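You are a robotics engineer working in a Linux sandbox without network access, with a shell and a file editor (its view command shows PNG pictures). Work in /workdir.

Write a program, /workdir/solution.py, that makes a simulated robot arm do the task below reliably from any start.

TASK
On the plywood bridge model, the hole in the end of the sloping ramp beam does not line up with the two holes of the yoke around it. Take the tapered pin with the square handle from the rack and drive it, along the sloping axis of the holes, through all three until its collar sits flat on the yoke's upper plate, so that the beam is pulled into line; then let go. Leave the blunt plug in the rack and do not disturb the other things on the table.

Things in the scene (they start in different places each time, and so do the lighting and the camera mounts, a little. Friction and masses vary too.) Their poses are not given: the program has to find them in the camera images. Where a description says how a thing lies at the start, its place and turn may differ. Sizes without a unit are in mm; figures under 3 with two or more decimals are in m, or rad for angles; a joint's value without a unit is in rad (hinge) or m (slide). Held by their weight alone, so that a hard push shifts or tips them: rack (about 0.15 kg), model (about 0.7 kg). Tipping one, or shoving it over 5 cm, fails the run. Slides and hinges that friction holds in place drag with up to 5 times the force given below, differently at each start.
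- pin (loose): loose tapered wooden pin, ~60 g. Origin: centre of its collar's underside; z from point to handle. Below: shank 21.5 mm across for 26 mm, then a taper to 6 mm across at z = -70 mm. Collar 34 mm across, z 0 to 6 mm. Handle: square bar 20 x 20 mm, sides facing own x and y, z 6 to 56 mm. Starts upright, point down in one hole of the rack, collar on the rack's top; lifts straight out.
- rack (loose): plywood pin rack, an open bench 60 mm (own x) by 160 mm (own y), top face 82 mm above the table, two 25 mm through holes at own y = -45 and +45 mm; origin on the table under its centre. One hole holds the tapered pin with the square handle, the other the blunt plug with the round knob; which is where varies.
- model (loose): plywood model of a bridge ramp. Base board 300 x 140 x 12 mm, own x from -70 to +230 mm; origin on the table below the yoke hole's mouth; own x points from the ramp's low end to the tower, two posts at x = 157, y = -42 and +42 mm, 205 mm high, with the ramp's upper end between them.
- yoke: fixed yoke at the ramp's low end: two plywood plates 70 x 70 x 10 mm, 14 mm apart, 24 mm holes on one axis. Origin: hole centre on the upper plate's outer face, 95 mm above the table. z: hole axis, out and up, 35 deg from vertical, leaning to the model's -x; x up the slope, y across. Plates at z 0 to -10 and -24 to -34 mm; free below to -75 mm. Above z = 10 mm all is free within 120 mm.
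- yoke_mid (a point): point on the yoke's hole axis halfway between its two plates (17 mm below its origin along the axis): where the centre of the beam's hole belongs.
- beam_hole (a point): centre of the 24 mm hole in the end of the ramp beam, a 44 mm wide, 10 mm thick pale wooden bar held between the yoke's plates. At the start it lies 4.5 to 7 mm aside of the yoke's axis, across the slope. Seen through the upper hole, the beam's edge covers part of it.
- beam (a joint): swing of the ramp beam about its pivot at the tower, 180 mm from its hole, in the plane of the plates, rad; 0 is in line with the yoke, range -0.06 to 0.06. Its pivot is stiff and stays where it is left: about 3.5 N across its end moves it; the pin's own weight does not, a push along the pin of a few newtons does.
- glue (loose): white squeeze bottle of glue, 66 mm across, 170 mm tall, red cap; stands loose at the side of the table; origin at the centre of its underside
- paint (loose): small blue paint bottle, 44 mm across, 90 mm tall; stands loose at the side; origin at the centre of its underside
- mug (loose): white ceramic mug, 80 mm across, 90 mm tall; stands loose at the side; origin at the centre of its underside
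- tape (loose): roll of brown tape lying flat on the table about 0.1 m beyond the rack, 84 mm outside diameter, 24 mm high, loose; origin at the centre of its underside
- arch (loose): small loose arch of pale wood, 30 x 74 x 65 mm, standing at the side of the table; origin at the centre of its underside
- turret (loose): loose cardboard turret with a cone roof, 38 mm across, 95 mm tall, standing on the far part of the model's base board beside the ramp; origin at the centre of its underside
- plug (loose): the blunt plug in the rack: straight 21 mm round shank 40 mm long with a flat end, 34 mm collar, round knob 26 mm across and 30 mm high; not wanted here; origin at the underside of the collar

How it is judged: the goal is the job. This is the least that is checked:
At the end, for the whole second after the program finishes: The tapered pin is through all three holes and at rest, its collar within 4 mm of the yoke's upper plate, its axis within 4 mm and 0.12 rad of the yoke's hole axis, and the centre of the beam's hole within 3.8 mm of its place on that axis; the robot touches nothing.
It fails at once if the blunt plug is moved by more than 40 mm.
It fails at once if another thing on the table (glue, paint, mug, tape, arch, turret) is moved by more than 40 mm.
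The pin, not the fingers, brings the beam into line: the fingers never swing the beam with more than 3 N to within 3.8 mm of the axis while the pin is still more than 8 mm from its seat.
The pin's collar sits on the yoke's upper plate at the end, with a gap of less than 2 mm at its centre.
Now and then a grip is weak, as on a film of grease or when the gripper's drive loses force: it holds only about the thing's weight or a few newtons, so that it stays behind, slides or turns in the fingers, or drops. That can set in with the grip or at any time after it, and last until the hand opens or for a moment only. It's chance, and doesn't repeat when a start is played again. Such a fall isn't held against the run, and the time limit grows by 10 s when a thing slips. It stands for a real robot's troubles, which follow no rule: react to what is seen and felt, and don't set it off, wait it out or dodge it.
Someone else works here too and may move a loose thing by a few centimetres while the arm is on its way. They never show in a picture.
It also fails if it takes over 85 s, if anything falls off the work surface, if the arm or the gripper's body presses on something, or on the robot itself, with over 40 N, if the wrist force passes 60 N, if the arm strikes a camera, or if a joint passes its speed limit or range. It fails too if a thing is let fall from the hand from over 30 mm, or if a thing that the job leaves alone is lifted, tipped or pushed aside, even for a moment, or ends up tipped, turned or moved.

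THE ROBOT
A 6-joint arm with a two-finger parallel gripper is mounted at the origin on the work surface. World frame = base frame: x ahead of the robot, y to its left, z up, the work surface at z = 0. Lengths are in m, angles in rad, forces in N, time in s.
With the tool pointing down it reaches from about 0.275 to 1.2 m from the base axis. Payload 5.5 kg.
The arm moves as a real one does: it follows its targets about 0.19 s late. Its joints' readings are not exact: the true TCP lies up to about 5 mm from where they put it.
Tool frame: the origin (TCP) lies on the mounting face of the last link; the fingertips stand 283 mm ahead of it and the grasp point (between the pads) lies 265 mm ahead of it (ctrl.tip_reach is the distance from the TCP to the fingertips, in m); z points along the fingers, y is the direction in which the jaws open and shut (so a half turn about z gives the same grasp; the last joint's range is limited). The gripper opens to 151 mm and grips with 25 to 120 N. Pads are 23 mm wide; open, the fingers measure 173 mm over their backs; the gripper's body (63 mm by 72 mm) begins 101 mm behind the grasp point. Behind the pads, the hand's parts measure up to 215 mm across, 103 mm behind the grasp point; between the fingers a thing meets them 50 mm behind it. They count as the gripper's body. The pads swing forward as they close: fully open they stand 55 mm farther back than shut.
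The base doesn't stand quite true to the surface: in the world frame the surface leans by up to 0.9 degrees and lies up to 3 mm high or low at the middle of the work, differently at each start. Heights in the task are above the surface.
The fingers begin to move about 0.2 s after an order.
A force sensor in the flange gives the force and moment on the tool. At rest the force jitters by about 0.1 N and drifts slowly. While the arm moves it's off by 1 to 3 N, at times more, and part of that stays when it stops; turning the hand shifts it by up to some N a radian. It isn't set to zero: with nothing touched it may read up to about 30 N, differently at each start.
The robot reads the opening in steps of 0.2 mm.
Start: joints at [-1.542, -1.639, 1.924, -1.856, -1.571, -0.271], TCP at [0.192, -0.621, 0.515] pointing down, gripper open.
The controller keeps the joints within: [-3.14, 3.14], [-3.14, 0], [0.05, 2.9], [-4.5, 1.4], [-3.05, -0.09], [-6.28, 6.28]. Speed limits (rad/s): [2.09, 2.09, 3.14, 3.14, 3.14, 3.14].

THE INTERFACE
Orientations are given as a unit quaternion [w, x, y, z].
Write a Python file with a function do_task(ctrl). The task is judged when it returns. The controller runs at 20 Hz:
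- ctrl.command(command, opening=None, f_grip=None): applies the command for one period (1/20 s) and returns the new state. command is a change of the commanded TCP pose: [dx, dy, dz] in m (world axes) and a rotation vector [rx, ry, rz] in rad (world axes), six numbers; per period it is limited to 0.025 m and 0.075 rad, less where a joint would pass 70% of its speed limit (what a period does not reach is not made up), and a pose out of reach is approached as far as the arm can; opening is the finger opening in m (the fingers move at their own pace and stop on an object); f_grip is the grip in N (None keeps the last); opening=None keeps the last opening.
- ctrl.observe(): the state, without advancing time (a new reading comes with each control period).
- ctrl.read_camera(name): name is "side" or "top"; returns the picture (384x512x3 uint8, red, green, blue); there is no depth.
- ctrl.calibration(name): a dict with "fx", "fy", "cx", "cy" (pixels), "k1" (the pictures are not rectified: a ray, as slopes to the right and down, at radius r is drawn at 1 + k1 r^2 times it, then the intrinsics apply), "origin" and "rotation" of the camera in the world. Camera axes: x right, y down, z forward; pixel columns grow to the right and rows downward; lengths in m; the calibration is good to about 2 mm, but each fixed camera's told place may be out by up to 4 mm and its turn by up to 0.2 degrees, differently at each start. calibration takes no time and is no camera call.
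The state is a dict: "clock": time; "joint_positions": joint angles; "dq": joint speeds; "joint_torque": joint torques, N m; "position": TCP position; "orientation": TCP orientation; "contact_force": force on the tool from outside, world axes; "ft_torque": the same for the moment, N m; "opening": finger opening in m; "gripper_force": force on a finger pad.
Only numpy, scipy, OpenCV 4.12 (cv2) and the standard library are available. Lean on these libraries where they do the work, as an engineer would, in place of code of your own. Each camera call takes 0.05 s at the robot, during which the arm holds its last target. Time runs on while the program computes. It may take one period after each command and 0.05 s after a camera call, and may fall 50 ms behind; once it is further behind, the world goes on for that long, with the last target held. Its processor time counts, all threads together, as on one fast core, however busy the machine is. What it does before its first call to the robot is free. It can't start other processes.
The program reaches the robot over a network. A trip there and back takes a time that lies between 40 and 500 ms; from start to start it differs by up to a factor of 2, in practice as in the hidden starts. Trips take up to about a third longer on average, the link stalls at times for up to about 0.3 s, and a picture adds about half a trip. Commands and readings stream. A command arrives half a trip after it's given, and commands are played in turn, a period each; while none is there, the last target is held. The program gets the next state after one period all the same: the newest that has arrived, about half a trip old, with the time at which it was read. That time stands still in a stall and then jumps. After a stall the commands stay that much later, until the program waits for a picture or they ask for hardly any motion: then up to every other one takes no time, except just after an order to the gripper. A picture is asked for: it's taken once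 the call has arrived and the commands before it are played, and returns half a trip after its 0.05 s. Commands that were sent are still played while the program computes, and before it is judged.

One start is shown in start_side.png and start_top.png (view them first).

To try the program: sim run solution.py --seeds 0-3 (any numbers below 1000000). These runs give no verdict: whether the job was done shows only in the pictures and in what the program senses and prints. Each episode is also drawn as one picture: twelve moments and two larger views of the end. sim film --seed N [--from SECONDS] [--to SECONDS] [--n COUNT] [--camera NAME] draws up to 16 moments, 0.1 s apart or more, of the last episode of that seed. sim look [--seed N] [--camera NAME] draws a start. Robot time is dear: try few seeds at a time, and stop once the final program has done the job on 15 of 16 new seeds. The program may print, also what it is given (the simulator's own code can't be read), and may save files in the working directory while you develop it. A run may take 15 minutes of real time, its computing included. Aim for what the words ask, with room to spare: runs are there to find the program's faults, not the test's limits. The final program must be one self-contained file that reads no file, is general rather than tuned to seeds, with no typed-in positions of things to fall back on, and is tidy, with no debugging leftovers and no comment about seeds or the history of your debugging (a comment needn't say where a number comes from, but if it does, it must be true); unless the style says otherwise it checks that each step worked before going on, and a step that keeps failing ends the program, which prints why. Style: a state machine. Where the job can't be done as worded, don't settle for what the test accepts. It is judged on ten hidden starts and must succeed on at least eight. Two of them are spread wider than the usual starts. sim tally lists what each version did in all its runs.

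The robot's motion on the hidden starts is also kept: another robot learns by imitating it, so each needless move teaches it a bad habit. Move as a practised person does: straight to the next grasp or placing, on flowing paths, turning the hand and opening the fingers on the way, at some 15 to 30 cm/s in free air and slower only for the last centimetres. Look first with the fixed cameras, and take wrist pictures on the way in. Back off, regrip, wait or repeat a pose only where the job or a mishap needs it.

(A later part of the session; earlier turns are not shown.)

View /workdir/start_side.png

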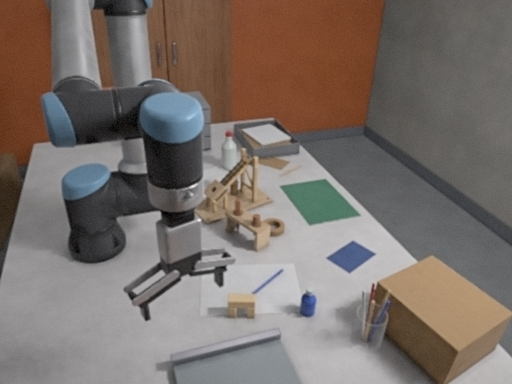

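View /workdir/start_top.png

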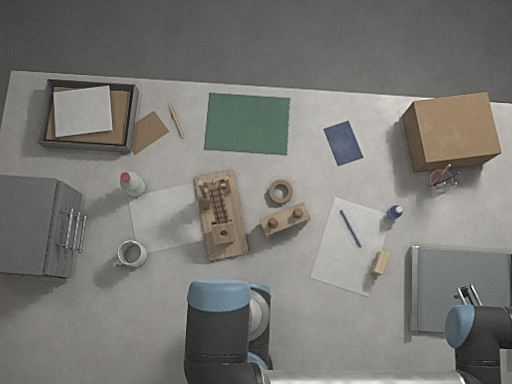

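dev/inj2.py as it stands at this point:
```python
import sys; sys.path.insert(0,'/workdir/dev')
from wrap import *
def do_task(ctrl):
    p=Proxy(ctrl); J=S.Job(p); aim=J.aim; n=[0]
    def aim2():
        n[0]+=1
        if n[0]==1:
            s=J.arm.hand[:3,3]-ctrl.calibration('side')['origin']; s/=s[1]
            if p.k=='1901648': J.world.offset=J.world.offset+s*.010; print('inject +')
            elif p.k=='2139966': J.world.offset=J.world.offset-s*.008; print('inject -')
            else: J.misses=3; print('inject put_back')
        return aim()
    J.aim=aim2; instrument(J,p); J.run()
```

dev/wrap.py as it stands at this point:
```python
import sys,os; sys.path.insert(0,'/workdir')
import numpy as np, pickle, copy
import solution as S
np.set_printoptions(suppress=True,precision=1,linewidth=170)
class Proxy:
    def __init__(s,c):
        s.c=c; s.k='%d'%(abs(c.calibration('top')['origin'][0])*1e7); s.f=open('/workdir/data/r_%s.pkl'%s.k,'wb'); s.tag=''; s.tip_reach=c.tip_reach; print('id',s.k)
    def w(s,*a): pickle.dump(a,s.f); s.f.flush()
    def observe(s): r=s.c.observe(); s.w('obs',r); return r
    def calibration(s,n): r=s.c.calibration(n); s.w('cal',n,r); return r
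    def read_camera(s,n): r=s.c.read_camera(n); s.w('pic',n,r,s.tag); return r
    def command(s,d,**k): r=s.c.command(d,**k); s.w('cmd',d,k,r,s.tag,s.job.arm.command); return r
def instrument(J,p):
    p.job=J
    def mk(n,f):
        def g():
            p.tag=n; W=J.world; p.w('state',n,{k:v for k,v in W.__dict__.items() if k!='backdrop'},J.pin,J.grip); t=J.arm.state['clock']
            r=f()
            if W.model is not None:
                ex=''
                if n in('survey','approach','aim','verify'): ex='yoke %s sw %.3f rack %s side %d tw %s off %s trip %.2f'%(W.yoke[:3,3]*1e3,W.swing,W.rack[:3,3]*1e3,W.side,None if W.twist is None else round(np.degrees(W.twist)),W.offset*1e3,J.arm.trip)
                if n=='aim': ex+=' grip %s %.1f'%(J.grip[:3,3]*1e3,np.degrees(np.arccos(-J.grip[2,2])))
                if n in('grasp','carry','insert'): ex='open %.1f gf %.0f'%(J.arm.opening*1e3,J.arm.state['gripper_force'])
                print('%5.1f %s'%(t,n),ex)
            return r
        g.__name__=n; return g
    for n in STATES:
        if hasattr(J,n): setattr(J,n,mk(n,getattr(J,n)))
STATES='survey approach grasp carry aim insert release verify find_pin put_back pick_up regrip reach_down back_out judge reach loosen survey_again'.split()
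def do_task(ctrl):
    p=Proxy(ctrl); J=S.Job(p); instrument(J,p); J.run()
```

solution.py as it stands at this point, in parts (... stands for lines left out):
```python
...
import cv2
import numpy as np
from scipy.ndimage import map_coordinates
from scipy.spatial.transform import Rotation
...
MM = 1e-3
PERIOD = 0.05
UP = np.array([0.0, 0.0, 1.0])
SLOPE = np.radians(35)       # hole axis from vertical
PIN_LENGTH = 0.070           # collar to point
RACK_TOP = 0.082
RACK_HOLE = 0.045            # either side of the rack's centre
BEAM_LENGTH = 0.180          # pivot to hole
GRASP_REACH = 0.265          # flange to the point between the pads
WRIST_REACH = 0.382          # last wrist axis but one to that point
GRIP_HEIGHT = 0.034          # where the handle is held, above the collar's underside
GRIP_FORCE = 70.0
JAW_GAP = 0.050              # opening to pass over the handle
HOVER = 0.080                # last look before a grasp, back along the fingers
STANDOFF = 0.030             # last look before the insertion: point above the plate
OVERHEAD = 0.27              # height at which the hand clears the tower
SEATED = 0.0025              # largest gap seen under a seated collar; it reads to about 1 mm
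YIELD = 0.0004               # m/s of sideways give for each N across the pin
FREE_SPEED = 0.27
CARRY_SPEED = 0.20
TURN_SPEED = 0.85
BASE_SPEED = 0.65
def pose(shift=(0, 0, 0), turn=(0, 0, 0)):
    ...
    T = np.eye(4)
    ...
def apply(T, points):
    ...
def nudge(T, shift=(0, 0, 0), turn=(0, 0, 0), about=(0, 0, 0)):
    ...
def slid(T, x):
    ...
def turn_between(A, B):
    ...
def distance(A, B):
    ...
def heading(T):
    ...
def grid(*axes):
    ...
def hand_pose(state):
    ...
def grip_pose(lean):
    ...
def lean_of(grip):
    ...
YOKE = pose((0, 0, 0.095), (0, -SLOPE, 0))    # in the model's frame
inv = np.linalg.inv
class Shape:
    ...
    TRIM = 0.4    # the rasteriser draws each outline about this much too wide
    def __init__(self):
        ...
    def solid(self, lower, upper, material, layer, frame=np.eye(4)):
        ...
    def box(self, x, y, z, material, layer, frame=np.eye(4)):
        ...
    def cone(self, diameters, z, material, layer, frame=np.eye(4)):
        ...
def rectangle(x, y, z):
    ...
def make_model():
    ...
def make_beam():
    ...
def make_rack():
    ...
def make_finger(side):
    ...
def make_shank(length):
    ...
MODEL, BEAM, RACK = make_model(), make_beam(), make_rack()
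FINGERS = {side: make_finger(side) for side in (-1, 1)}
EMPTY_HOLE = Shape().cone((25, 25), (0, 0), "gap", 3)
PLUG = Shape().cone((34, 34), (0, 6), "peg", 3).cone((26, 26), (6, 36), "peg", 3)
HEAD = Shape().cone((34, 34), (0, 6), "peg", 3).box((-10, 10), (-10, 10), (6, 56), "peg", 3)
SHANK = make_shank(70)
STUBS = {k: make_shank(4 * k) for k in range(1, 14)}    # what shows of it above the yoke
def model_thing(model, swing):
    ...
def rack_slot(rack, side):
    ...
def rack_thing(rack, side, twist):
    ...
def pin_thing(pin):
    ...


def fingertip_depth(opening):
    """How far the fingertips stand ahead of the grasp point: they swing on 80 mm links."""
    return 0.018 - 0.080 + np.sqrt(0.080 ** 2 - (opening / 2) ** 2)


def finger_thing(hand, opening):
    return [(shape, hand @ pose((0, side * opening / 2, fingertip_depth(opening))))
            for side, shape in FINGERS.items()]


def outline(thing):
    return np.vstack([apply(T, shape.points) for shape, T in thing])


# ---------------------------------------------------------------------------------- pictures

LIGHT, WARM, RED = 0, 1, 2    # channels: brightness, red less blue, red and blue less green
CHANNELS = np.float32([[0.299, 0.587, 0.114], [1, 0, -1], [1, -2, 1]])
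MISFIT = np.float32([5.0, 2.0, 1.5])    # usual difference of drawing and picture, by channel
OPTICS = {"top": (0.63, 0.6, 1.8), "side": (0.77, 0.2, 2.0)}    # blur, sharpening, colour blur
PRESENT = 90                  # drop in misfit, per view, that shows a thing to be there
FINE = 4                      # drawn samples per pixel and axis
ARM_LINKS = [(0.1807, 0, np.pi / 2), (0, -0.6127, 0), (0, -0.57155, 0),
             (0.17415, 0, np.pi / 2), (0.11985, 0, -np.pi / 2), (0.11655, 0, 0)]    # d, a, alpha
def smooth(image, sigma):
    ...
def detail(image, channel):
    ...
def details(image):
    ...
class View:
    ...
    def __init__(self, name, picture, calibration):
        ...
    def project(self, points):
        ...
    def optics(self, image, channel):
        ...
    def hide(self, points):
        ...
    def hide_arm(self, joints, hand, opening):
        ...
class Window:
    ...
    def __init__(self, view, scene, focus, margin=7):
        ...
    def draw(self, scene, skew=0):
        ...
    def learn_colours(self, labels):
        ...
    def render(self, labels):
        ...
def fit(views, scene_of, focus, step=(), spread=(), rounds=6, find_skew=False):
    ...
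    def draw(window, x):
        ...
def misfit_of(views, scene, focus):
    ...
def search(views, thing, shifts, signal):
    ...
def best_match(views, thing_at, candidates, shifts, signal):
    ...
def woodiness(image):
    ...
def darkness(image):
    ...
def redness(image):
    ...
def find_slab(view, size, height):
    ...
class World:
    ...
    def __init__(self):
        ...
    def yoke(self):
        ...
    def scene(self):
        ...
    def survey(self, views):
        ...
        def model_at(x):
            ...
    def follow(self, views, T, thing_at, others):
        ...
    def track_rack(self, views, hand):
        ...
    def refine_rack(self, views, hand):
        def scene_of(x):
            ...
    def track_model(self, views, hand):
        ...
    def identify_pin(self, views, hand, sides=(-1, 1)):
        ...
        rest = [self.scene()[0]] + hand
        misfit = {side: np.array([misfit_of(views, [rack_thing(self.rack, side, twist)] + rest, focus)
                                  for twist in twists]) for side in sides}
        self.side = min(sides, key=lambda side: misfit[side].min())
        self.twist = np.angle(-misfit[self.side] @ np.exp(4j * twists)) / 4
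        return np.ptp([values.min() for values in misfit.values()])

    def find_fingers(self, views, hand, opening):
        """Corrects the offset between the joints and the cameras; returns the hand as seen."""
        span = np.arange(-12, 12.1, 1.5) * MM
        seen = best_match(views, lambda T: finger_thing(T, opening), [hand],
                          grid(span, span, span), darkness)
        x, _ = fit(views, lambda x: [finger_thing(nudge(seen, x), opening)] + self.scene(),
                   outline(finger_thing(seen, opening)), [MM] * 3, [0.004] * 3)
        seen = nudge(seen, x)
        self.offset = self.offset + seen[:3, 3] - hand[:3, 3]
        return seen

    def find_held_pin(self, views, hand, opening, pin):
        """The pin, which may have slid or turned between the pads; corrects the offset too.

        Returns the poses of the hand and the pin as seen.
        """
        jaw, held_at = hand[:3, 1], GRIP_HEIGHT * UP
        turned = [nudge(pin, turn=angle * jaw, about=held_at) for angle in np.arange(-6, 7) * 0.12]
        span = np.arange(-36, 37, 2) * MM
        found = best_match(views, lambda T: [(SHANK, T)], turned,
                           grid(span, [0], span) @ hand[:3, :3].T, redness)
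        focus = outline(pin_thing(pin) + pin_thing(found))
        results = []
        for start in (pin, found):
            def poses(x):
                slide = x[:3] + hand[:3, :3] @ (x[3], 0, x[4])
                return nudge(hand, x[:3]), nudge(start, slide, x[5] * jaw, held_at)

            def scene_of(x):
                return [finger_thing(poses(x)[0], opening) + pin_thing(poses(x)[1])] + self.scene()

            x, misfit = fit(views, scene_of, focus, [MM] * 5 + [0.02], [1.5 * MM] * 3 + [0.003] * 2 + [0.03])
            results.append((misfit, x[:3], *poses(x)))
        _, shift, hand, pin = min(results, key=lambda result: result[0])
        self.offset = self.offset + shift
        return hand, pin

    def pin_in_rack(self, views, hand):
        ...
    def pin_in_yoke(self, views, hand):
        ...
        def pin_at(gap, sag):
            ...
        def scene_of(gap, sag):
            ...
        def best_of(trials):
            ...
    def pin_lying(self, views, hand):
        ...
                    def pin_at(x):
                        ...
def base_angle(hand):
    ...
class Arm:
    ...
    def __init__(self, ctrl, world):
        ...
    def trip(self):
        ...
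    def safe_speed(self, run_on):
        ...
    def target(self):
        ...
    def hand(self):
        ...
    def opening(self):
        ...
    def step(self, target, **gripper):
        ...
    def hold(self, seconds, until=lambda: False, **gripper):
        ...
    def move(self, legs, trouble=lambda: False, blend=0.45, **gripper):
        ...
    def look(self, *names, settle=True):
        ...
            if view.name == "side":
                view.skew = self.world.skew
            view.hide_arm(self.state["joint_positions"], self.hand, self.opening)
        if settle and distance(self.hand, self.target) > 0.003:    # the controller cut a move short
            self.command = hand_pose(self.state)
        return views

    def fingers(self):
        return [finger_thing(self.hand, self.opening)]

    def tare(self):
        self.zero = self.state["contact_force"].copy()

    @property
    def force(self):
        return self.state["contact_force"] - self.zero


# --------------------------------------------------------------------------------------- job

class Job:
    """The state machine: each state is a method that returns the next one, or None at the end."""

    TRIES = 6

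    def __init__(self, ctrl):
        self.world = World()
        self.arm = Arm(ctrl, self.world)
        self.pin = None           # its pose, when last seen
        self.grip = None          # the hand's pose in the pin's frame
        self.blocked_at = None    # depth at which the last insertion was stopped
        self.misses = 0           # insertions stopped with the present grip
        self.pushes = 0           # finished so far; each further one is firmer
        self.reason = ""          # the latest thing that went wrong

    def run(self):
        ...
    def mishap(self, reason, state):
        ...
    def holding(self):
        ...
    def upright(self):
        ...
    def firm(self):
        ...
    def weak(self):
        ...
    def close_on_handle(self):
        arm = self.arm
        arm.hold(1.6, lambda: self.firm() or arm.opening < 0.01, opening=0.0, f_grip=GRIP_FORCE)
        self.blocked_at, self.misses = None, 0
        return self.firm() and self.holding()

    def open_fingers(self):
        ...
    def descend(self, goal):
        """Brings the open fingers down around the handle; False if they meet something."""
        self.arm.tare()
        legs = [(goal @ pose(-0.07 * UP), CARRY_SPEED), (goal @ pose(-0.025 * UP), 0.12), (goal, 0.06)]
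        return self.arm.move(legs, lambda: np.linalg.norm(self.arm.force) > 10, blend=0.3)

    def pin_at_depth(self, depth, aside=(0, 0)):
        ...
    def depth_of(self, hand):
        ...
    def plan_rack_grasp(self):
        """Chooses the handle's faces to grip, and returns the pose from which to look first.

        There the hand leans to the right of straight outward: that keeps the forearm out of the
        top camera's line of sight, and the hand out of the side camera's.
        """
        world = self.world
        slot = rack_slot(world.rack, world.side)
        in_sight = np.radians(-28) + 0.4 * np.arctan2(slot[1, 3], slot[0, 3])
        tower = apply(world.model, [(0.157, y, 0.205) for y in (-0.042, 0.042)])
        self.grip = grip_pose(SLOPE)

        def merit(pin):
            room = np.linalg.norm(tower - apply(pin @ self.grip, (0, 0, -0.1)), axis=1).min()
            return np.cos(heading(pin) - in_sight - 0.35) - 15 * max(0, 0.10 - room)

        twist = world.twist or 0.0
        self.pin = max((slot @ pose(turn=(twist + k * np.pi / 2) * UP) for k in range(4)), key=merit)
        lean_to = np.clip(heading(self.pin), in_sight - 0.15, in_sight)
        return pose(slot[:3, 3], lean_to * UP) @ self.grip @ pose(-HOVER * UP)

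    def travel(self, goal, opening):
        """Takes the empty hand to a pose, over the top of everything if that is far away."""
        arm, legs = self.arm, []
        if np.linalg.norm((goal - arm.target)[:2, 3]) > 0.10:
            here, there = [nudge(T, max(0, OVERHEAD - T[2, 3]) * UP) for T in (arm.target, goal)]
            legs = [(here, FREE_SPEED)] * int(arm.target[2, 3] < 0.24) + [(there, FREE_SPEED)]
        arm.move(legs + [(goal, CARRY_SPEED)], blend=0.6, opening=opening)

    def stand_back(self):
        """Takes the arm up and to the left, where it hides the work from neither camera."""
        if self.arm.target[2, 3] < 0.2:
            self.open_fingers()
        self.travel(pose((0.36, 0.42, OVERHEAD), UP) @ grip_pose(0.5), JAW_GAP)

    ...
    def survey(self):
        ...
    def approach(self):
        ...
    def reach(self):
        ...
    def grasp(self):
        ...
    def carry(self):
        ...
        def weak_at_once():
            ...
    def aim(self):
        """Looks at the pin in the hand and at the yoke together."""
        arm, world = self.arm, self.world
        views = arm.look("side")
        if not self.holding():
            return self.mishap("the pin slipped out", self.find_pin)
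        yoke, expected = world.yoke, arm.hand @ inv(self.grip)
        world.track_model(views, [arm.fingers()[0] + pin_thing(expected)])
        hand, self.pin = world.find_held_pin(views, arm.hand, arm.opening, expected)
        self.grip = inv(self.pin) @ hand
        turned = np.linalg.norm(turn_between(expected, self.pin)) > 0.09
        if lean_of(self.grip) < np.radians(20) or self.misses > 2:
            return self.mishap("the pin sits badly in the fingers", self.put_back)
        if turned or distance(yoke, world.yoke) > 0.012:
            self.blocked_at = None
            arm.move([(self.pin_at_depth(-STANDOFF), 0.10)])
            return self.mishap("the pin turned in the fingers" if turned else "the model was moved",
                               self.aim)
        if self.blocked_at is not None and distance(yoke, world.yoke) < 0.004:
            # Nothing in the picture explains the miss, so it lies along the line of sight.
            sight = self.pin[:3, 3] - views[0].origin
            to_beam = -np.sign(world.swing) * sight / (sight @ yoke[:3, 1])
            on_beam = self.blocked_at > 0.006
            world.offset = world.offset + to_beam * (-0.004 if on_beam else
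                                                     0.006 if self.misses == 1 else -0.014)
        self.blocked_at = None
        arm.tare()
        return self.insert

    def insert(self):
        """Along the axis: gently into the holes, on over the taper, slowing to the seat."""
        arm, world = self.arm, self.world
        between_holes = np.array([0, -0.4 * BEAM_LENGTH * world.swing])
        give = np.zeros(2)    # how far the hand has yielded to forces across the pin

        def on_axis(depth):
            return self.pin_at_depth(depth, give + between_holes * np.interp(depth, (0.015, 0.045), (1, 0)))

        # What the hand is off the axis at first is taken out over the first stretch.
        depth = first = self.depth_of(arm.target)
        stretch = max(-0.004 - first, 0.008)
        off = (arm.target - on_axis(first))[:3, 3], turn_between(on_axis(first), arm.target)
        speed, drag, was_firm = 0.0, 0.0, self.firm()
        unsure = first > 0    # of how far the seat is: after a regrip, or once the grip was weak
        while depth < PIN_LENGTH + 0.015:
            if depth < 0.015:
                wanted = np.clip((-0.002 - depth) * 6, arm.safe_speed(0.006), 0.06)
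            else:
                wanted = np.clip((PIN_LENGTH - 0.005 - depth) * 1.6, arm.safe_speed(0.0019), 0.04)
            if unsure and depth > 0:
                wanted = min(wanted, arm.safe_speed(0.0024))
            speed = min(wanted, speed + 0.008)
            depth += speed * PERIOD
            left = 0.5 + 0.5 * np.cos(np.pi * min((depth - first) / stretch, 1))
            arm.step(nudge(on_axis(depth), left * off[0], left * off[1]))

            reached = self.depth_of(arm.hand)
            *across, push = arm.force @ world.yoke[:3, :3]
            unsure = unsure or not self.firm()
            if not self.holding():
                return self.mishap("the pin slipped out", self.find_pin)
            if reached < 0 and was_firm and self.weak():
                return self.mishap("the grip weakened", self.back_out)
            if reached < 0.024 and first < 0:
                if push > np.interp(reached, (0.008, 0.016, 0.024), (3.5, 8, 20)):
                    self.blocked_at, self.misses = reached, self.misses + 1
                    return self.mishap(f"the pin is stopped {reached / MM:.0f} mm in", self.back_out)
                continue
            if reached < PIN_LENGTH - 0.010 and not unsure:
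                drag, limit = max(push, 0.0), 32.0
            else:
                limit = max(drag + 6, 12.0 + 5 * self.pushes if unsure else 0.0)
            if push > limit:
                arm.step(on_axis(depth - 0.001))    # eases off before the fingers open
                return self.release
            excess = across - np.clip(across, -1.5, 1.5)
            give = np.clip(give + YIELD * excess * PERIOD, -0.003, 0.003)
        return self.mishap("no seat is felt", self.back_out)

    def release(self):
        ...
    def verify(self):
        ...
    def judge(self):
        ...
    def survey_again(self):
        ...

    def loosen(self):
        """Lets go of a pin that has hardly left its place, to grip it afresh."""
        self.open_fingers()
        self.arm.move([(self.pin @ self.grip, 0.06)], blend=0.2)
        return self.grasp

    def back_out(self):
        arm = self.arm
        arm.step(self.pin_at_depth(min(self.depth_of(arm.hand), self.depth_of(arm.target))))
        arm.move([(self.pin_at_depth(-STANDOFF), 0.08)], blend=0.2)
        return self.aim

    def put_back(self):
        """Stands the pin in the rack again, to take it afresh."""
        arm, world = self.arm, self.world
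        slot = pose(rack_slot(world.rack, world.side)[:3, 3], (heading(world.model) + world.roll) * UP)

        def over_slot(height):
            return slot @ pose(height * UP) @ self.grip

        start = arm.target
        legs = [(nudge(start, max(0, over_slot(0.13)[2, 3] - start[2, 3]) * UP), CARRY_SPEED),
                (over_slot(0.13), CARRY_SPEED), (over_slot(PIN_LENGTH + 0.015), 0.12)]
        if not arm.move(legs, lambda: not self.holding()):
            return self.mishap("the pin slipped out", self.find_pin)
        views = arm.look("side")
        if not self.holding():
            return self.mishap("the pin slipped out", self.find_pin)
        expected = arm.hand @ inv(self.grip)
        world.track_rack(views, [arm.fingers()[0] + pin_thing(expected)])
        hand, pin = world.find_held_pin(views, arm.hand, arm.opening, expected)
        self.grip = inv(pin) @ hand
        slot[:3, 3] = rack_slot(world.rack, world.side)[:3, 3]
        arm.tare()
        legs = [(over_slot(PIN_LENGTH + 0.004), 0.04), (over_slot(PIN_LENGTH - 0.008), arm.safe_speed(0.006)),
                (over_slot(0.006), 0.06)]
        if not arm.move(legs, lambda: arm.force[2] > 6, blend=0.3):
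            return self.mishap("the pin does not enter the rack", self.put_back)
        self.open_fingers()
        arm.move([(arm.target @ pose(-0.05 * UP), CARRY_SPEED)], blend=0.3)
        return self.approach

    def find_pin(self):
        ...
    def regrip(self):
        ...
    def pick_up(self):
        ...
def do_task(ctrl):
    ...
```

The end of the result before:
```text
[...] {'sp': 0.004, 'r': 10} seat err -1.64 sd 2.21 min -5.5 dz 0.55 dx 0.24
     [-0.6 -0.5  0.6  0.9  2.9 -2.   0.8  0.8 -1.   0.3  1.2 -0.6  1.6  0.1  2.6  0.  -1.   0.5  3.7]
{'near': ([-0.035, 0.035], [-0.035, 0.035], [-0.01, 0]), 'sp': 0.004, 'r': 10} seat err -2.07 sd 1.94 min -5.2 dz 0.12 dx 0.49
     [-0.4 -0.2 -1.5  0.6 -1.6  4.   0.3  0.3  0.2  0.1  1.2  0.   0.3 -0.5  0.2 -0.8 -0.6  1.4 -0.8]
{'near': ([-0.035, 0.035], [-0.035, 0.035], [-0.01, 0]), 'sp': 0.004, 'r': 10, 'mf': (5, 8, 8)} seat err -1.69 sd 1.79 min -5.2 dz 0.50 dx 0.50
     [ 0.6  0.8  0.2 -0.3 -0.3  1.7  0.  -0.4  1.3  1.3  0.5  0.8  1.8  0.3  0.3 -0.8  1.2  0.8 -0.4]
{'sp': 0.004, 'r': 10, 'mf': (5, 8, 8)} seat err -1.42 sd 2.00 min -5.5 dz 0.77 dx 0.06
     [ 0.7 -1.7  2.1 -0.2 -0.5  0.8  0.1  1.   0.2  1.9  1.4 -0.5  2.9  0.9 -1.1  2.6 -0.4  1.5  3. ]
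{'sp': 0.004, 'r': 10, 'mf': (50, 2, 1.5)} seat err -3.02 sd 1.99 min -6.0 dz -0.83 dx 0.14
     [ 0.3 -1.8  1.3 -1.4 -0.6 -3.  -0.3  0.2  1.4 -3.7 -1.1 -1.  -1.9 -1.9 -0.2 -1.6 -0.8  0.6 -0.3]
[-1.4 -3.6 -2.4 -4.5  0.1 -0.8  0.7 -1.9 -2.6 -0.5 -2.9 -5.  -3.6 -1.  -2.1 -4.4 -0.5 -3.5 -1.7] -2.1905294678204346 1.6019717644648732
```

```bash
cd /workdir; python3 - <<'E'
s=open('solution.py').read()
def rep(a,b,n=1):
    global s
    assert s.count(a)>=1,a
    s=s.replace(a,b)
def between(a,b,new):
    global s
    i=s.index(a); j=s.index(b,i); s=s[:i]+new+s[j:]
between("        if self.blocked_at is not None and distance","        arm.tare()\n        return self.insert","")
rep("            self.blocked_at = None\n","")
rep("self.blocked_at, self.misses = None, 0","self.misses = 0")
rep("        self.blocked_at = None    # depth at which the last insertion was stopped\n","")
rep('''                    self.blocked_at, self.misses = reached, self.misses + 1
                    return self.mishap(f"the pin is stopped {reached / MM:.0f} mm in", self.back_out)''','''                    return self.mishap(f"the pin is stopped {reached / MM:.0f} mm in", self.remeasure)''')
rep('return self.mishap("no seat is felt", self.back_out)','return self.mishap("no seat is felt", self.remeasure)')
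between("    def back_out(self)","    def put_back",'''    def back_out(self):
        self.withdraw()
        return self.aim

    def remeasure(self):
        """After a miss: shows the fingers to both cameras, as one alone can't tell depth."""
        arm, world = self.arm, self.world
        self.misses += 1
        point = apply(world.model, (-0.05, 0, 0.25))
        shown = (pose(point, heading_in_sight(point) * UP) @ pose(turn=(0, SLOPE - lean_of(self.grip), 0))
                 @ pose(-GRIP_HEIGHT * UP) @ self.grip)
        self.withdraw((shown, CARRY_SPEED))
        views = arm.look("top", "side")
        if not self.holding():
            return self.mishap("the pin slipped out", self.find_pin)
        world.track_model(views, arm.fingers(self.grip))
        world.find_fingers(views, arm.hand, arm.opening, self.grip)
        arm.move([(self.pin_at_depth(-0.06), CARRY_SPEED), (self.pin_at_depth(-STANDOFF), 0.15)])
        return self.aim

''')
rep("    def stand_back(self):",'''    def withdraw(self, *further):
        """Draws the pin back out of the yoke, from where the hand really is."""
        arm = self.arm
        arm.step(self.pin_at_depth(min(self.depth_of(arm.hand), self.depth_of(arm.target))))
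        arm.move([(self.pin_at_depth(-STANDOFF), 0.08), *further], blend=0.3)

    def stand_back(self):''')
rep('''    def fingers(self):
        return [finger_thing(self.hand, self.opening)]''','''    def fingers(self, grip=None):
        """The fingertips as a scene, with the pin if it is held in this grip."""
        return [finger_thing(self.hand, self.opening, grip)]''')
between("def finger_thing","def outline",'''def finger_thing(hand, opening, grip=None):
    tips = [(shape, hand @ pose((0, side * opening / 2, fingertip_depth(opening))))
            for side, shape in FINGERS.items()]
    return tips if grip is None else tips + pin_thing(hand @ inv(grip))


''')
rep("[arm.fingers()[0] + pin_thing(expected)]","arm.fingers(self.grip)")
between("    def find_fingers","    def find_held_pin",'''    def find_fingers(self, views, hand, opening, grip=None):
        """Corrects the offset between the joints and the cameras."""
        span = np.arange(-13.5, 13.6, 1.5) * MM
        seen = best_match(views, lambda T: finger_thing(T, opening), [hand],
                          grid(span, span, span), darkness)
        x, _ = fit(views, lambda x: [finger_thing(nudge(seen, x), opening, grip)] + self.scene(),
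                   outline(finger_thing(seen, opening, grip)), [MM] * 3, [0.004] * 3)
        self.offset = self.offset + seen[:3, 3] + x - hand[:3, 3]

''')
between('''        """Chooses the handle's faces''',"        tower = apply",'''        """Chooses the handle's faces to grip, and returns the pose from which to look first."""
        world = self.world
        slot = rack_slot(world.rack, world.side)
        in_sight = heading_in_sight(slot[:3, 3])
''')
rep("class Job:",'''def heading_in_sight(point):
    """The way for the hand to lean, by the slope, so that both cameras see its fingertips there.

    To the right of straight outward: the forearm is then out of the top camera's line of sight
    and the hand is not yet in the side camera's.
    """
    return np.radians(-28) + 0.4 * np.arctan2(point[1], point[0])


class Job:''')
open('solution.py','w').write(s)
E
sed -i "s/survey_again'/survey_again remeasure'/; s/'approach','aim','verify'/'approach','aim','verify','remeasure'/" dev/wrap.py; sed -n '/^class World/,$p' solution.py
```

```bash
cd /workdir; sim run dev/inj2.py --seeds 4,8 | tee dev/last.log | grep -v drawn
```

```text
class World:
    """Where things are, in the frame in which the top camera sees them."""

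    def __init__(self):
        self.model = self.rack = None
        self.swing = 0.0             # of the beam
        self.side = 1                # the rack's hole that belongs to the pin
        self.twist = 0.0             # of the handle while the pin is in the rack, else None
        self.roll = 0.0              # of the pin about its axis in the yoke
        self.skew = np.zeros(2)      # of the side camera
        self.backdrop = None         # the top picture before the pin was taken
        self.offset = np.zeros(3)    # where the hand is seen, less where the joints put it

    @property
    def yoke(self):
        """The yoke's frame, without the slight lean that the model is given to fit the pictures."""
        return pose(apply(self.model, YOKE[:3, 3]), heading(self.model) * UP) @ pose(turn=(0, -SLOPE, 0))

    def scene(self):
        return [model_thing(self.model, self.swing), rack_thing(self.rack, self.side, self.twist)]

    def survey(self, views):
        """Finds the model and the rack from scratch; says whether both are there."""
        top, side = views
        board, board_score = find_slab(top, (0.300, 0.140), 0.012)
        self.rack, rack_score = find_slab(top, (0.066, 0.160), 0.075)
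        if min(board_score, rack_score) < 0.45:
            return False
        self.model = board @ pose((-0.080, 0, 0))
        self.backdrop = top.image
        focus = outline(model_thing(self.model, 0))

        def model_at(x):
            return nudge(self.model, (*x[:2], 0), x[2:5], YOKE[:3, 3])

        step, spread = [MM, MM, 0.008, 0.008, 0.008], [0.01, 0.01, 0.005, 0.002, 0.1]
        results = []
        for swing in (-0.032, 0.032):
            x, misfit = fit([top], lambda x: [model_thing(model_at(x), swing)], focus, step, spread)
            results.append((misfit, swing, model_at(x)))
        _, self.swing, self.model = min(results, key=lambda result: result[0])

        across = grid(*[np.arange(-14, 15, 1) * MM] * 2) @ side.axes[:, :2].T
        seen = best_match([side], lambda T: model_thing(T, 0), [self.model], across, woodiness)
        side.skew = side.skew + side.project(seen[:3, 3]) - side.project(self.model[:3, 3])

        x, _ = fit(views, lambda x: [model_thing(model_at(x), self.swing)], focus,
                   step + [0.3, 0.3], spread + [3, 3], rounds=4, find_skew=True)
        self.model = model_at(x)
        self.skew = side.skew = side.skew + x[5:]
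        self.refine_rack(views, [])
        return True

    def follow(self, views, T, thing_at, others):
        """Pose of a thing that someone may have moved on the table; T itself if nobody has."""
        turned = [nudge(T, turn=yaw * UP) for yaw in np.arange(-3, 4) * 0.1]
        span = np.arange(-70, 71, 2) * MM
        found = best_match(views, thing_at, turned, grid(span, span, [0]), woodiness)
        if distance(found, T) < 0.005 and np.linalg.norm(turn_between(found, T)) < 0.05:
            return T
        focus = outline(thing_at(T) + thing_at(found))
        results = []
        for start in (T, found):
            x, misfit = fit(views, lambda x: [thing_at(slid(start, x))] + others,
                            focus, [MM, 1.5 * MM, 0.012], [0.02, 0.02, 0.2], rounds=8)
            results.append((misfit, slid(start, x)))
        best = min(results, key=lambda result: result[0])[1]
        moved = distance(best, T) > 0.004 or np.linalg.norm(turn_between(best, T)) > 0.04
        return best if moved else T

    def track_rack(self, views, hand):
        self.rack = self.follow(views, self.rack, lambda T: rack_thing(T, self.side, self.twist),
                                [self.scene()[0]] + hand)
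        self.refine_rack(views, hand)

    def refine_rack(self, views, hand):
        def scene_of(x):
            rack = nudge(self.rack, x[:3], x[3] * UP, RACK_TOP * UP)
            return [rack_thing(rack, self.side, self.twist), self.scene()[0]] + hand

        x, _ = fit(views, scene_of, outline(self.scene()[1]), [MM, MM, MM, 0.015],
                   [0.01, 0.01, 0.003, 0.1])
        self.rack = nudge(self.rack, x[:3], x[3] * UP, RACK_TOP * UP)

    def track_model(self, views, hand):
        others = [self.scene()[1]] + hand
        self.model = self.follow(views, self.model, lambda T: model_thing(T, self.swing), others)
        near = apply(self.yoke, grid([-0.04, 0.09], [-0.05, 0.05], [-0.05, 0]))
        x, _ = fit(views, lambda x: [model_thing(nudge(self.model, x), self.swing)] + others, near,
                   [MM] * 3, [MM] * 3, rounds=4)
        self.model = nudge(self.model, x)

    def identify_pin(self, views, hand, sides=(-1, 1)):
        """Decides in which of these holes the pin stands and how its handle is turned.

        Returns by how much that hole fits better than the other.
        """
        twists = np.radians(np.arange(0, 90, 15))
        focus = outline([(HEAD, rack_slot(self.rack, side)) for side in sides])
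        rest = [self.scene()[0]] + hand
        misfit = {side: np.array([misfit_of(views, [rack_thing(self.rack, side, twist)] + rest, focus)
                                  for twist in twists]) for side in sides}
        self.side = min(sides, key=lambda side: misfit[side].min())
        self.twist = np.angle(-misfit[self.side] @ np.exp(4j * twists)) / 4
        return np.ptp([values.min() for values in misfit.values()])

    def find_fingers(self, views, hand, opening, grip=None):
        """Corrects the offset between the joints and the cameras."""
        span = np.arange(-13.5, 13.6, 1.5) * MM
        seen = best_match(views, lambda T: finger_thing(T, opening), [hand],
                          grid(span, span, span), darkness)
        x, _ = fit(views, lambda x: [finger_thing(nudge(seen, x), opening, grip)] + self.scene(),
                   outline(finger_thing(seen, opening, grip)), [MM] * 3, [0.004] * 3)
        self.offset = self.offset + seen[:3, 3] + x - hand[:3, 3]

    def find_held_pin(self, views, hand, opening, pin):
        """The pin, which may have slid or turned between the pads; corrects the offset too.

        Returns the poses of the hand and the pin as seen.
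        """
        jaw, held_at = hand[:3, 1], GRIP_HEIGHT * UP
        turned = [nudge(pin, turn=angle * jaw, about=held_at) for angle in np.arange(-6, 7) * 0.12]
        span = np.arange(-36, 37, 2) * MM
        found = best_match(views, lambda T: [(SHANK, T)], turned,
                           grid(span, [0], span) @ hand[:3, :3].T, redness)
        focus = outline(pin_thing(pin) + pin_thing(found))
        results = []
        for start in (pin, found):
            def poses(x):
                slide = x[:3] + hand[:3, :3] @ (x[3], 0, x[4])
                return nudge(hand, x[:3]), nudge(start, slide, x[5] * jaw, held_at)

            def scene_of(x):
                return [finger_thing(poses(x)[0], opening) + pin_thing(poses(x)[1])] + self.scene()

            x, misfit = fit(views, scene_of, focus, [MM] * 5 + [0.02], [1.5 * MM] * 3 + [0.003] * 2 + [0.03])
            results.append((misfit, x[:3], *poses(x)))
        _, shift, hand, pin = min(results, key=lambda result: result[0])
        self.offset = self.offset + shift
        return hand, pin

    def pin_in_rack(self, views, hand):
        """Whether the pin stands in its own hole in the rack; notes its twist if so."""
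        focus = outline([(HEAD, rack_slot(self.rack, self.side))])
        self.twist = None
        without = misfit_of(views, self.scene() + hand, focus)
        self.identify_pin(views, hand, [self.side])
        if without - misfit_of(views, self.scene() + hand, focus) < PRESENT * len(views):
            self.twist = None
        return self.twist is not None

    def pin_in_yoke(self, views, hand):
        """Pose of the pin if it stands in the yoke, else None. Part of the way in, it may sag."""
        def pin_at(gap, sag):
            return self.yoke @ pose(turn=(*sag, 0)) @ pose(gap * UP, self.roll * UP)

        def scene_of(gap, sag):
            pin = pin_at(gap, sag)
            shank = [(STUBS[round(gap / MM / 4)], pin)] if gap > 0.004 else []
            return self.scene() + [[(HEAD, pin)] + shank] + hand

        def best_of(trials):
            return min((misfit_of(views, scene_of(gap, sag), focus), gap, sag) for gap, sag in trials)

        focus = apply(self.yoke, grid([-0.035, 0.017], [-0.017, 0.017], [0, 0.1]))
        enough = misfit_of(views, self.scene() + hand, focus) - PRESENT * len(views)
        best, gap, sag = best_of((gap, (0, 0)) for gap in np.arange(-2, 9) * MM)
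        if gap > SEATED or best > enough:
            best, gap, sag = min((best, gap, sag), best_of(
                (gap, (0, -rate * gap)) for gap in np.arange(12, 53, 4) * MM for rate in (0, 3, 6)))
        if best > enough:
            return None
        if gap > 0.008:
            sag = sag + fit(views, lambda x: scene_of(gap, sag + x), focus, [0.015] * 2, [0.05] * 2)[0]
        return pin_at(gap, sag)

    def pin_lying(self, views, hand):
        """Pose of the pin if it is seen lying somewhere, else None; its x axis points up."""
        top, side = views
        before = redness(self.backdrop)
        middle = (self.model[:3, 3] + self.rack[:3, 3]) / 2 + 0.017 * UP
        span = np.arange(-0.36, 0.36, 0.003)
        shifts = grid(span, 1.3 * span, [0])
        shifts = shifts[np.linalg.norm(shifts + middle, axis=1) > 0.2]
        lying = [pose(middle, yaw * UP) @ pose(turn=(0, -np.pi / 2, 0))
                 for yaw in np.arange(24) * np.pi / 12]
        scores = np.array([search([top], pin_thing(T), shifts,
                                  lambda image: np.maximum(redness(image) - before, 0))
                           for T in lying])
        results = []
        for _ in range(3):
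            which, shift = np.unravel_index(scores.argmax(), scores.shape)
            found = nudge(lying[which], shifts[shift])
            scores[:, np.linalg.norm(shifts - shifts[shift], axis=1) < 0.05] = 0
            sight = top.origin - found[:3, 3]
            rise = np.outer(np.arange(0, 100, 2) * MM, sight / sight[2])
            raised = best_match([side], pin_thing, [found], rise, redness)
            focus = outline(pin_thing(found) + pin_thing(raised))
            empty = misfit_of(views, self.scene() + hand, focus)
            for start in [found] + [raised] * int(distance(found, raised) > 0.005):
                for half_turn, pitch in ((0, -0.15), (0, 0.15), (np.pi, 0)):
                    def pin_at(x):
                        pin = nudge(start, x[:3], (half_turn + x[3]) * UP, -0.007 * UP)
                        return pin @ pose(turn=(0, pitch + x[4], 0))

                    x, misfit = fit(views, lambda x: self.scene() + [pin_thing(pin_at(x))] + hand,
                                    focus, [MM, MM, MM, 0.02, 0.02], [0.01, 0.01, 0.006, 0.2, 0.2])
                    results.append((empty - misfit, pin_at(x)))
            gain, pin = max(results, key=lambda result: result[0])
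            if gain > 4 * PRESENT:
                break
        return pin if gain > PRESENT else None


# --------------------------------------------------------------------------------------- arm

def base_angle(hand):
    """The first joint's angle for this pose of the hand."""
    x, y, _ = apply(hand, -WRIST_REACH * UP)
    return np.arctan2(y, x) - np.arcsin(min(ARM_LINKS[3][0] / np.hypot(x, y), 1))


class Arm:
    """Moves the point between the pads; all poses are in the world's (the cameras') frame."""

    def __init__(self, ctrl, world):
        self.ctrl, self.world = ctrl, world
        self.state = ctrl.observe()
        self.command = hand_pose(self.state)
        self.tare()
        self.slack = 1     # periods since the pads last pressed firmly
        self.trips = []    # measured times there and back over the network

    @property
    def trip(self):
        return np.mean(self.trips or [0.4])

    def safe_speed(self, run_on):
        """The speed at which the arm goes no farther than run_on before a contact can stop it."""
        return run_on / (self.trip + 0.25)

    @property
    def target(self):
        return nudge(self.command, self.world.offset)

    @property
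    def hand(self):
        return nudge(hand_pose(self.state), self.world.offset)

    @property
    def opening(self):
        return self.state["opening"]

    def step(self, target, **gripper):
        command = nudge(target, -self.world.offset)
        old, new = [T @ pose(-GRASP_REACH * UP) for T in (self.command, command)]
        self.state = self.ctrl.command(np.r_[new[:3, 3] - old[:3, 3], turn_between(old, new)],
                                       **gripper)
        self.command = command
        self.slack = 0 if self.state["gripper_force"] > 0.6 * GRIP_FORCE else self.slack + 1

    def hold(self, seconds, until=lambda: False, **gripper):
        for _ in range(round(seconds / PERIOD)):
            self.step(self.target, **gripper)
            if until():
                return True
        return False

    def move(self, legs, trouble=lambda: False, blend=0.45, **gripper):
        """One flowing motion through legs of (pose, speed); False if trouble() cut it short."""
        start = last = self.target
        times, knots = [0.0], [np.r_[start[:3, 3], 0, 0, 0]]
        for T, speed in legs:
            times.append(times[-1] + max(distance(last, T) / speed, 1e-3,
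                                         abs(base_angle(T) - base_angle(last)) / BASE_SPEED,
                                         np.linalg.norm(turn_between(last, T)) / TURN_SPEED))
            knots.append(np.r_[T[:3, 3], turn_between(start, T)])
            last = T
        kernel = np.hanning(round(blend / PERIOD) + 2)[1:-1]
        lead = (len(kernel) - 2) * PERIOD
        ticks = np.arange(-lead, times[-1] + lead + 2 * PERIOD, PERIOD)
        path = np.array([np.convolve(np.interp(ticks, times, column), kernel / kernel.sum(), "valid")
                         for column in np.transpose(knots)]).T
        for point in path:
            self.step(nudge(start, point[:3] - start[:3, 3], point[3:]), **gripper)
            if trouble():
                return False
        return True

    def look(self, *names, settle=True):
        """Pictures with the arm at rest."""
        if settle:    # the arm has the length of a trip to cover what the readings show to be left
            left = np.interp(self.trip, (0.05, 0.35), (0.0005, 0.005))
            self.hold(1.5, lambda: distance(self.hand, self.target) < left)
        views, asked = [], []
        for name in names:
            asked.append(self.state["clock"])
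            views.append(View(name, self.ctrl.read_camera(name), self.ctrl.calibration(name)))
            self.state = self.ctrl.observe()
        if len(names) > 1:    # a picture takes a period and a trip and a half
            self.trips.append(np.clip((self.state["clock"] - asked[-1] - PERIOD) / 1.5, 0.04, 0.7))
< truncated lines 302-391 >
...""The hand's pose with the pin's point `depth` below the yoke's upper face."""
        return self.world.yoke @ pose((*aside, PIN_LENGTH - depth), self.world.roll * UP) @ self.grip

    def depth_of(self, hand):
        return PIN_LENGTH - (inv(self.world.yoke) @ hand @ inv(self.grip))[2, 3]

    def plan_rack_grasp(self):
        """Chooses the handle's faces to grip, and returns the pose from which to look first."""
        world = self.world
        slot = rack_slot(world.rack, world.side)
        in_sight = heading_in_sight(slot[:3, 3])
        tower = apply(world.model, [(0.157, y, 0.205) for y in (-0.042, 0.042)])
        self.grip = grip_pose(SLOPE)

        def merit(pin):
            room = np.linalg.norm(tower - apply(pin @ self.grip, (0, 0, -0.1)), axis=1).min()
            return np.cos(heading(pin) - in_sight - 0.35) - 15 * max(0, 0.10 - room)

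        twist = world.twist or 0.0
        self.pin = max((slot @ pose(turn=(twist + k * np.pi / 2) * UP) for k in range(4)), key=merit)
        lean_to = np.clip(heading(self.pin), in_sight - 0.15, in_sight)
        return pose(slot[:3, 3], lean_to * UP) @ self.grip @ pose(-HOVER * UP)

    def travel(self, goal, opening):
        """Takes the empty hand to a pose, over the top of everything if that is far away."""
        arm, legs = self.arm, []
        if np.linalg.norm((goal - arm.target)[:2, 3]) > 0.10:
            here, there = [nudge(T, max(0, OVERHEAD - T[2, 3]) * UP) for T in (arm.target, goal)]
            legs = [(here, FREE_SPEED)] * int(arm.target[2, 3] < 0.24) + [(there, FREE_SPEED)]
        arm.move(legs + [(goal, CARRY_SPEED)], blend=0.6, opening=opening)

    def withdraw(self, *further):
        """Draws the pin back out of the yoke, from where the hand really is."""
        arm = self.arm
        arm.step(self.pin_at_depth(min(self.depth_of(arm.hand), self.depth_of(arm.target))))
        arm.move([(self.pin_at_depth(-STANDOFF), 0.08), *further], blend=0.3)

    def stand_back(self):
        """Takes the arm up and to the left, where it hides the work from neither camera."""
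        if self.arm.target[2, 3] < 0.2:
            self.open_fingers()
        self.travel(pose((0.36, 0.42, OVERHEAD), UP) @ grip_pose(0.5), JAW_GAP)

    # The usual course: survey, approach, reach, grasp, carry, aim, insert, release, verify, judge.

    def survey(self):
        views = self.arm.look("top", "side")
        if not self.world.survey(views):
            return self.mishap("the model and the rack are not both in sight", self.survey)
        self.world.identify_pin(views, [])
        return self.approach

    def approach(self):
        """Hovers by the pin and looks again, at the rack and at the fingers."""
        arm, world = self.arm, self.world
        self.travel(self.plan_rack_grasp(), JAW_GAP)
        views = arm.look("top", "side")
        world.track_rack(views, arm.fingers())
        world.find_fingers(views, arm.hand, arm.opening)
        if world.twist is None:    # it has been handled: its hole is known, but is it there?
            if not world.pin_in_rack(views, arm.fingers()):
                return self.mishap("the pin is not in the rack", self.find_pin)
        elif world.identify_pin(views, arm.fingers()) < PRESENT:
            return self.mishap("cannot tell the pin from the plug", self.survey_again)
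        world.track_model(views, arm.fingers())
        return self.reach

    def reach(self):
        self.plan_rack_grasp()
        if not self.descend(self.pin @ self.grip):
            return self.mishap("the fingers met something on the way to the handle", self.approach)
        self.world.twist, self.world.roll = None, 0.0
        return self.grasp

    def grasp(self):
        if self.close_on_handle():
            return self.carry
        if self.holding():
            return self.mishap("the grip is weak", self.loosen)
        self.open_fingers()
        return self.mishap("the fingers missed the handle",
                           self.approach if self.upright() else self.find_pin)

    def carry(self):
        arm = self.arm
        start = arm.target
        legs = [(nudge(start, 0.02 * UP), 0.08)]
        if self.upright():
            legs += [(nudge(start, 0.13 * UP), CARRY_SPEED)]
        else:    # picked up from where it fell: it is turned to the yoke above everything
            above = self.pin_at_depth(-0.19)
            legs += [(nudge(start, (above[2, 3] - start[2, 3]) * UP), CARRY_SPEED), (above, CARRY_SPEED)]
        legs += [(self.pin_at_depth(-0.075), CARRY_SPEED), (self.pin_at_depth(-STANDOFF), 0.15)]

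        def weak_at_once():
            return self.weak() and distance(arm.target, start) < 0.024

        if arm.move(legs, lambda: not self.holding() or weak_at_once()):
            return self.aim
        if self.holding():
            return self.mishap("the grip is weak", self.loosen)
        by_rack = self.upright() and np.linalg.norm((arm.hand - start)[:2, 3]) < 0.02
        return self.mishap("the pin slipped out", self.approach if by_rack else self.find_pin)

    def aim(self):
        """Looks at the pin in the hand and at the yoke together."""
        arm, world = self.arm, self.world
        views = arm.look("side")
        if not self.holding():
            return self.mishap("the pin slipped out", self.find_pin)
        yoke, expected = world.yoke, arm.hand @ inv(self.grip)
        world.track_model(views, arm.fingers(self.grip))
        hand, self.pin = world.find_held_pin(views, arm.hand, arm.opening, expected)
        self.grip = inv(self.pin) @ hand
        turned = np.linalg.norm(turn_between(expected, self.pin)) > 0.09
        if lean_of(self.grip) < np.radians(20) or self.misses > 2:
            return self.mishap("the pin sits badly in the fingers", self.put_back)
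        if turned or distance(yoke, world.yoke) > 0.012:
            arm.move([(self.pin_at_depth(-STANDOFF), 0.10)])
            return self.mishap("the pin turned in the fingers" if turned else "the model was moved",
                               self.aim)
        arm.tare()
        return self.insert

    def insert(self):
        """Along the axis: gently into the holes, on over the taper, slowing to the seat."""
        arm, world = self.arm, self.world
        between_holes = np.array([0, -0.4 * BEAM_LENGTH * world.swing])
        give = np.zeros(2)    # how far the hand has yielded to forces across the pin

        def on_axis(depth):
            return self.pin_at_depth(depth, give + between_holes * np.interp(depth, (0.015, 0.045), (1, 0)))

        # What the hand is off the axis at first is taken out over the first stretch.
        depth = first = self.depth_of(arm.target)
        stretch = max(-0.004 - first, 0.008)
        off = (arm.target - on_axis(first))[:3, 3], turn_between(on_axis(first), arm.target)
        speed, drag, was_firm = 0.0, 0.0, self.firm()
        unsure = first > 0    # of how far the seat is: after a regrip, or once the grip was weak
        while depth < PIN_LENGTH + 0.015:
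            if depth < 0.015:
                wanted = np.clip((-0.002 - depth) * 6, arm.safe_speed(0.006), 0.06)
            else:
                wanted = np.clip((PIN_LENGTH - 0.005 - depth) * 1.6, arm.safe_speed(0.0019), 0.04)
            if unsure and depth > 0:
                wanted = min(wanted, arm.safe_speed(0.0024))
            speed = min(wanted, speed + 0.008)
            depth += speed * PERIOD
            left = 0.5 + 0.5 * np.cos(np.pi * min((depth - first) / stretch, 1))
            arm.step(nudge(on_axis(depth), left * off[0], left * off[1]))

            reached = self.depth_of(arm.hand)
            *across, push = arm.force @ world.yoke[:3, :3]
            unsure = unsure or not self.firm()
            if not self.holding():
                return self.mishap("the pin slipped out", self.find_pin)
            if reached < 0 and was_firm and self.weak():
                return self.mishap("the grip weakened", self.back_out)
            if reached < 0.024 and first < 0:
                if push > np.interp(reached, (0.008, 0.016, 0.024), (3.5, 8, 20)):
                    return self.mishap(f"the pin is stopped {reached / MM:.0f} mm in", self.remeasure)
                continue
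            if reached < PIN_LENGTH - 0.010 and not unsure:
                drag, limit = max(push, 0.0), 32.0
            else:
                limit = max(drag + 6, 12.0 + 5 * self.pushes if unsure else 0.0)
            if push > limit:
                arm.step(on_axis(depth - 0.001))    # eases off before the fingers open
                return self.release
            excess = across - np.clip(across, -1.5, 1.5)
            give = np.clip(give + YIELD * excess * PERIOD, -0.003, 0.003)
        return self.mishap("no seat is felt", self.remeasure)

    def release(self):
        if not self.open_fingers():
            return self.mishap("the fingers do not open", self.release)
        self.arm.move([(self.arm.target @ pose(-HOVER * UP), CARRY_SPEED)])
        return self.verify

    def verify(self):
        arm, world = self.arm, self.world
        views = arm.look("side", settle=False)
        world.track_model(views, arm.fingers())
        self.pin = world.pin_in_yoke(views, arm.fingers())
        if self.pin is None:
            return self.mishap("the pin is not seen in the yoke", self.find_pin)
        self.pushes += 1
        return self.judge

    def judge(self):
        gap = (inv(self.world.yoke) @ self.pin)[2, 3]
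        if gap > SEATED:
            return self.mishap(f"the collar stands {gap / MM:.0f} mm off the plate", self.regrip)
        print("The pin is seated.")
        return None

    # Recovery.

    def survey_again(self):
        self.stand_back()
        return self.survey

    def loosen(self):
        """Lets go of a pin that has hardly left its place, to grip it afresh."""
        self.open_fingers()
        self.arm.move([(self.pin @ self.grip, 0.06)], blend=0.2)
        return self.grasp

    def back_out(self):
        self.withdraw()
        return self.aim

    def remeasure(self):
        """After a miss: shows the fingers to both cameras, as one alone can't tell depth."""
        arm, world = self.arm, self.world
        self.misses += 1
        point = apply(world.model, (-0.05, 0, 0.25))
        shown = (pose(point, heading_in_sight(point) * UP) @ pose(turn=(0, SLOPE - lean_of(self.grip), 0))
                 @ pose(-GRIP_HEIGHT * UP) @ self.grip)
        self.withdraw((shown, CARRY_SPEED))
        views = arm.look("top", "side")
        if not self.holding():
            return self.mishap("the pin slipped out", self.find_pin)
        world.track_model(views, arm.fingers(self.grip))
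        world.find_fingers(views, arm.hand, arm.opening, self.grip)
        arm.move([(self.pin_at_depth(-0.06), CARRY_SPEED), (self.pin_at_depth(-STANDOFF), 0.15)])
        return self.aim

    def put_back(self):
        """Stands the pin in the rack again, to take it afresh."""
        arm, world = self.arm, self.world
        slot = pose(rack_slot(world.rack, world.side)[:3, 3], (heading(world.model) + world.roll) * UP)

        def over_slot(height):
            return slot @ pose(height * UP) @ self.grip

        start = arm.target
        legs = [(nudge(start, max(0, over_slot(0.13)[2, 3] - start[2, 3]) * UP), CARRY_SPEED),
                (over_slot(0.13), CARRY_SPEED), (over_slot(PIN_LENGTH + 0.015), 0.12)]
        if not arm.move(legs, lambda: not self.holding()):
            return self.mishap("the pin slipped out", self.find_pin)
        views = arm.look("side")
        if not self.holding():
            return self.mishap("the pin slipped out", self.find_pin)
        expected = arm.hand @ inv(self.grip)
        world.track_rack(views, arm.fingers(self.grip))
        hand, pin = world.find_held_pin(views, arm.hand, arm.opening, expected)
        self.grip = inv(pin) @ hand
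        slot[:3, 3] = rack_slot(world.rack, world.side)[:3, 3]
        arm.tare()
        legs = [(over_slot(PIN_LENGTH + 0.004), 0.04), (over_slot(PIN_LENGTH - 0.008), arm.safe_speed(0.006)),
                (over_slot(0.006), 0.06)]
        if not arm.move(legs, lambda: arm.force[2] > 6, blend=0.3):
            return self.mishap("the pin does not enter the rack", self.put_back)
        self.open_fingers()
        arm.move([(arm.target @ pose(-0.05 * UP), CARRY_SPEED)], blend=0.3)
        return self.approach

    def find_pin(self):
        """Looks for a lost pin: in the rack, in the yoke, then lying anywhere."""
        arm, world = self.arm, self.world
        world.twist = None
        self.stand_back()
        views = arm.look("top", "side")
        world.track_rack(views, [])
        world.track_model(views, [])
        if world.pin_in_rack(views, []):
            return self.approach
        self.pin = world.pin_in_yoke(views, [])
        if self.pin is not None:
            return self.judge
        self.pin = world.pin_lying(views, [])
        if self.pin is not None:
            return self.pick_up
        return self.mishap("the pin is nowhere to be seen", self.find_pin)

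    def regrip(self):
        """Takes hold of the pin where it stands in the yoke."""
        self.grip = grip_pose(SLOPE)
        goal = self.pin @ self.grip
        self.travel(goal @ pose(-HOVER * UP), JAW_GAP)
        if not self.descend(goal):
            return self.mishap("the fingers met something on the way to the handle", self.find_pin)
        if not self.close_on_handle():
            return self.mishap("no firm grip on the handle", self.find_pin)
        return self.insert

    def pick_up(self):
        """Takes the lying pin by its handle, the hand leaning a little toward the handle's end.

        Held so nearly crosswise, it goes into the yoke with the hand turned aside of the ramp.
        """
        arm, pin = self.arm, self.pin
        handle = apply(pin, (GRIP_HEIGHT + 0.003) * UP)
        handle[2] = max(handle[2], pin[2, 3] + 0.007)    # keeps the fingertips off the ground
        upright = pose(handle, np.arctan2(-pin[1, 2], -pin[0, 2]) * UP) @ pose(turn=(np.pi, 0, 0))
        for lean in np.arange(0.35, -0.01, -0.05):
            goal = upright @ pose(turn=(0, lean, 0))
            if np.linalg.norm(apply(goal, -WRIST_REACH * UP)[:2]) > 0.23:    # clear of the base axis
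                break
        if goal[:3, 0] @ arm.target[:3, 0] < 0:
            goal = goal @ pose(turn=np.pi * UP)
        self.travel(nudge(goal, 0.06 * UP), 0.042)
        self.world.find_fingers(arm.look("side"), arm.hand, arm.opening)
        arm.tare()
        legs = [(nudge(goal, 0.022 * UP), 0.10), (goal, arm.safe_speed(0.006))]
        if not arm.move(legs, lambda: np.linalg.norm(arm.force) > 6, blend=0.3):
            arm.step(nudge(arm.hand, 0.003 * UP))
        self.grip, self.world.roll = inv(pin) @ arm.target, np.radians(45)
        return self.grasp


def do_task(ctrl):
    Job(ctrl).run()
```

```text
seed 4: ran (33.8 s, 2.42 s of it while the program computed)
  peaks (forces smoothed over 0.04 s; joint_speed as a share of its limit): {'wrist_N': 25.24, 'joint_speed': 0.27}
  printed:
    id 1901648
      0.0 survey yoke [533.2 190.4  95. ] sw 0.032 rack [ 605.6 -108.3    3.6] side 1 tw -8 off [0. 0. 0.] trip 0.33
      1.0 approach yoke [532.9 190.3  95.8] sw 0.032 rack [ 605.5 -108.4    4.2] side 1 tw -10 off [-3.3 -2.7 -2.8] trip 0.33
      7.1 reach 
      8.8 grasp open 17.9 gf 69
      9.5 carry open 17.7 gf 69
    inject +
     12.8 aim yoke [532.4 190.4  95.7] sw 0.032 rack [ 605.5 -108.4    4.2] side 1 tw None off [-1.   7.4 -7.7] trip 0.33 grip [-1.  -0.  36.9] 35.0
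    15.8 s: the pin is stopped 5 mm in
     13.7 insert open 17.7 gf 70
     15.8 remeasure yoke [538.5 190.1  95.6] sw 0.032 rack [ 605.5 -108.4    4.2] side 1 tw None off [-2.2 -0.9 -4. ] trip 0.33
     20.9 aim yoke [538.6 189.9  95.7] sw 0.032 rack [ 605.5 -108.4    4.2] side 1 tw None off [-2.1 -0.9 -3.6] trip 0.33 grip [-1.1 -0.  37. ] 34.8
     21.9 insert open 17.7 gf 71
     30.2 release 
     31.7 verify yoke [539.5 189.8  95.9] sw 0.032 rack [ 605.5 -108.4    4.2] side 1 tw None off [-2.1 -0.9 -3.6] trip 0.33
    The pin is seated.
     32.2 judge 
seed 8: ran (37.98 s, 2.43 s of it while the program computed)
  peaks (forces smoothed over 0.04 s; joint_speed as a share of its limit): {'wrist_N': 25.9, 'joint_speed': 0.27}
  printed:
    id 2139966
      0.0 survey yoke [429.5 178.5  95. ] sw 0.032 rack [ 524.1 -190.5    1. ] side -1 tw -20 off [0. 0. 0.] trip 0.42
      1.2 approach yoke [429.8 178.4  95.1] sw 0.032 rack [ 523.8 -190.5    0.5] side -1 tw -18 off [ 0.5 -2.6 -1.6] trip 0.42
      6.9 reach 
      8.8 grasp open 17.9 gf 69
      9.7 carry open 17.7 gf 69
    inject -
     13.4 aim yoke [429.6 178.3  95.1] sw 0.032 rack [ 523.8 -190.5    0.5] side -1 tw None off [ -0.4 -10.4   2.7] trip 0.42 grip [-1.4  0.  34.8] 34.4
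    17.8 s: the pin is stopped 10 mm in
     14.8 insert open 17.7 gf 70
     17.8 remeasure yoke [437.  181.3  95.6] sw 0.032 rack [ 523.8 -190.5    0.5] side -1 tw None off [ 1.4 -2.   0.4] trip 0.42
     24.0 aim yoke [437.1 181.2  95.7] sw 0.032 rack [ 523.8 -190.5    0.5] side -1 tw None off [ 1.4 -2.  -0.3] trip 0.42 grip [-1.2  0.  35.4] 34.3
     25.1 insert open 17.7 gf 71
     34.0 release 
     35.7 verify yoke [437.9 181.4  96.1] sw 0.032 rack [ 523.8 -190.5    0.5] side -1 tw None off [ 1.4 -2.  -0.3] trip 0.42
    The pin is seated.
     36.4 judge 
2 run
```

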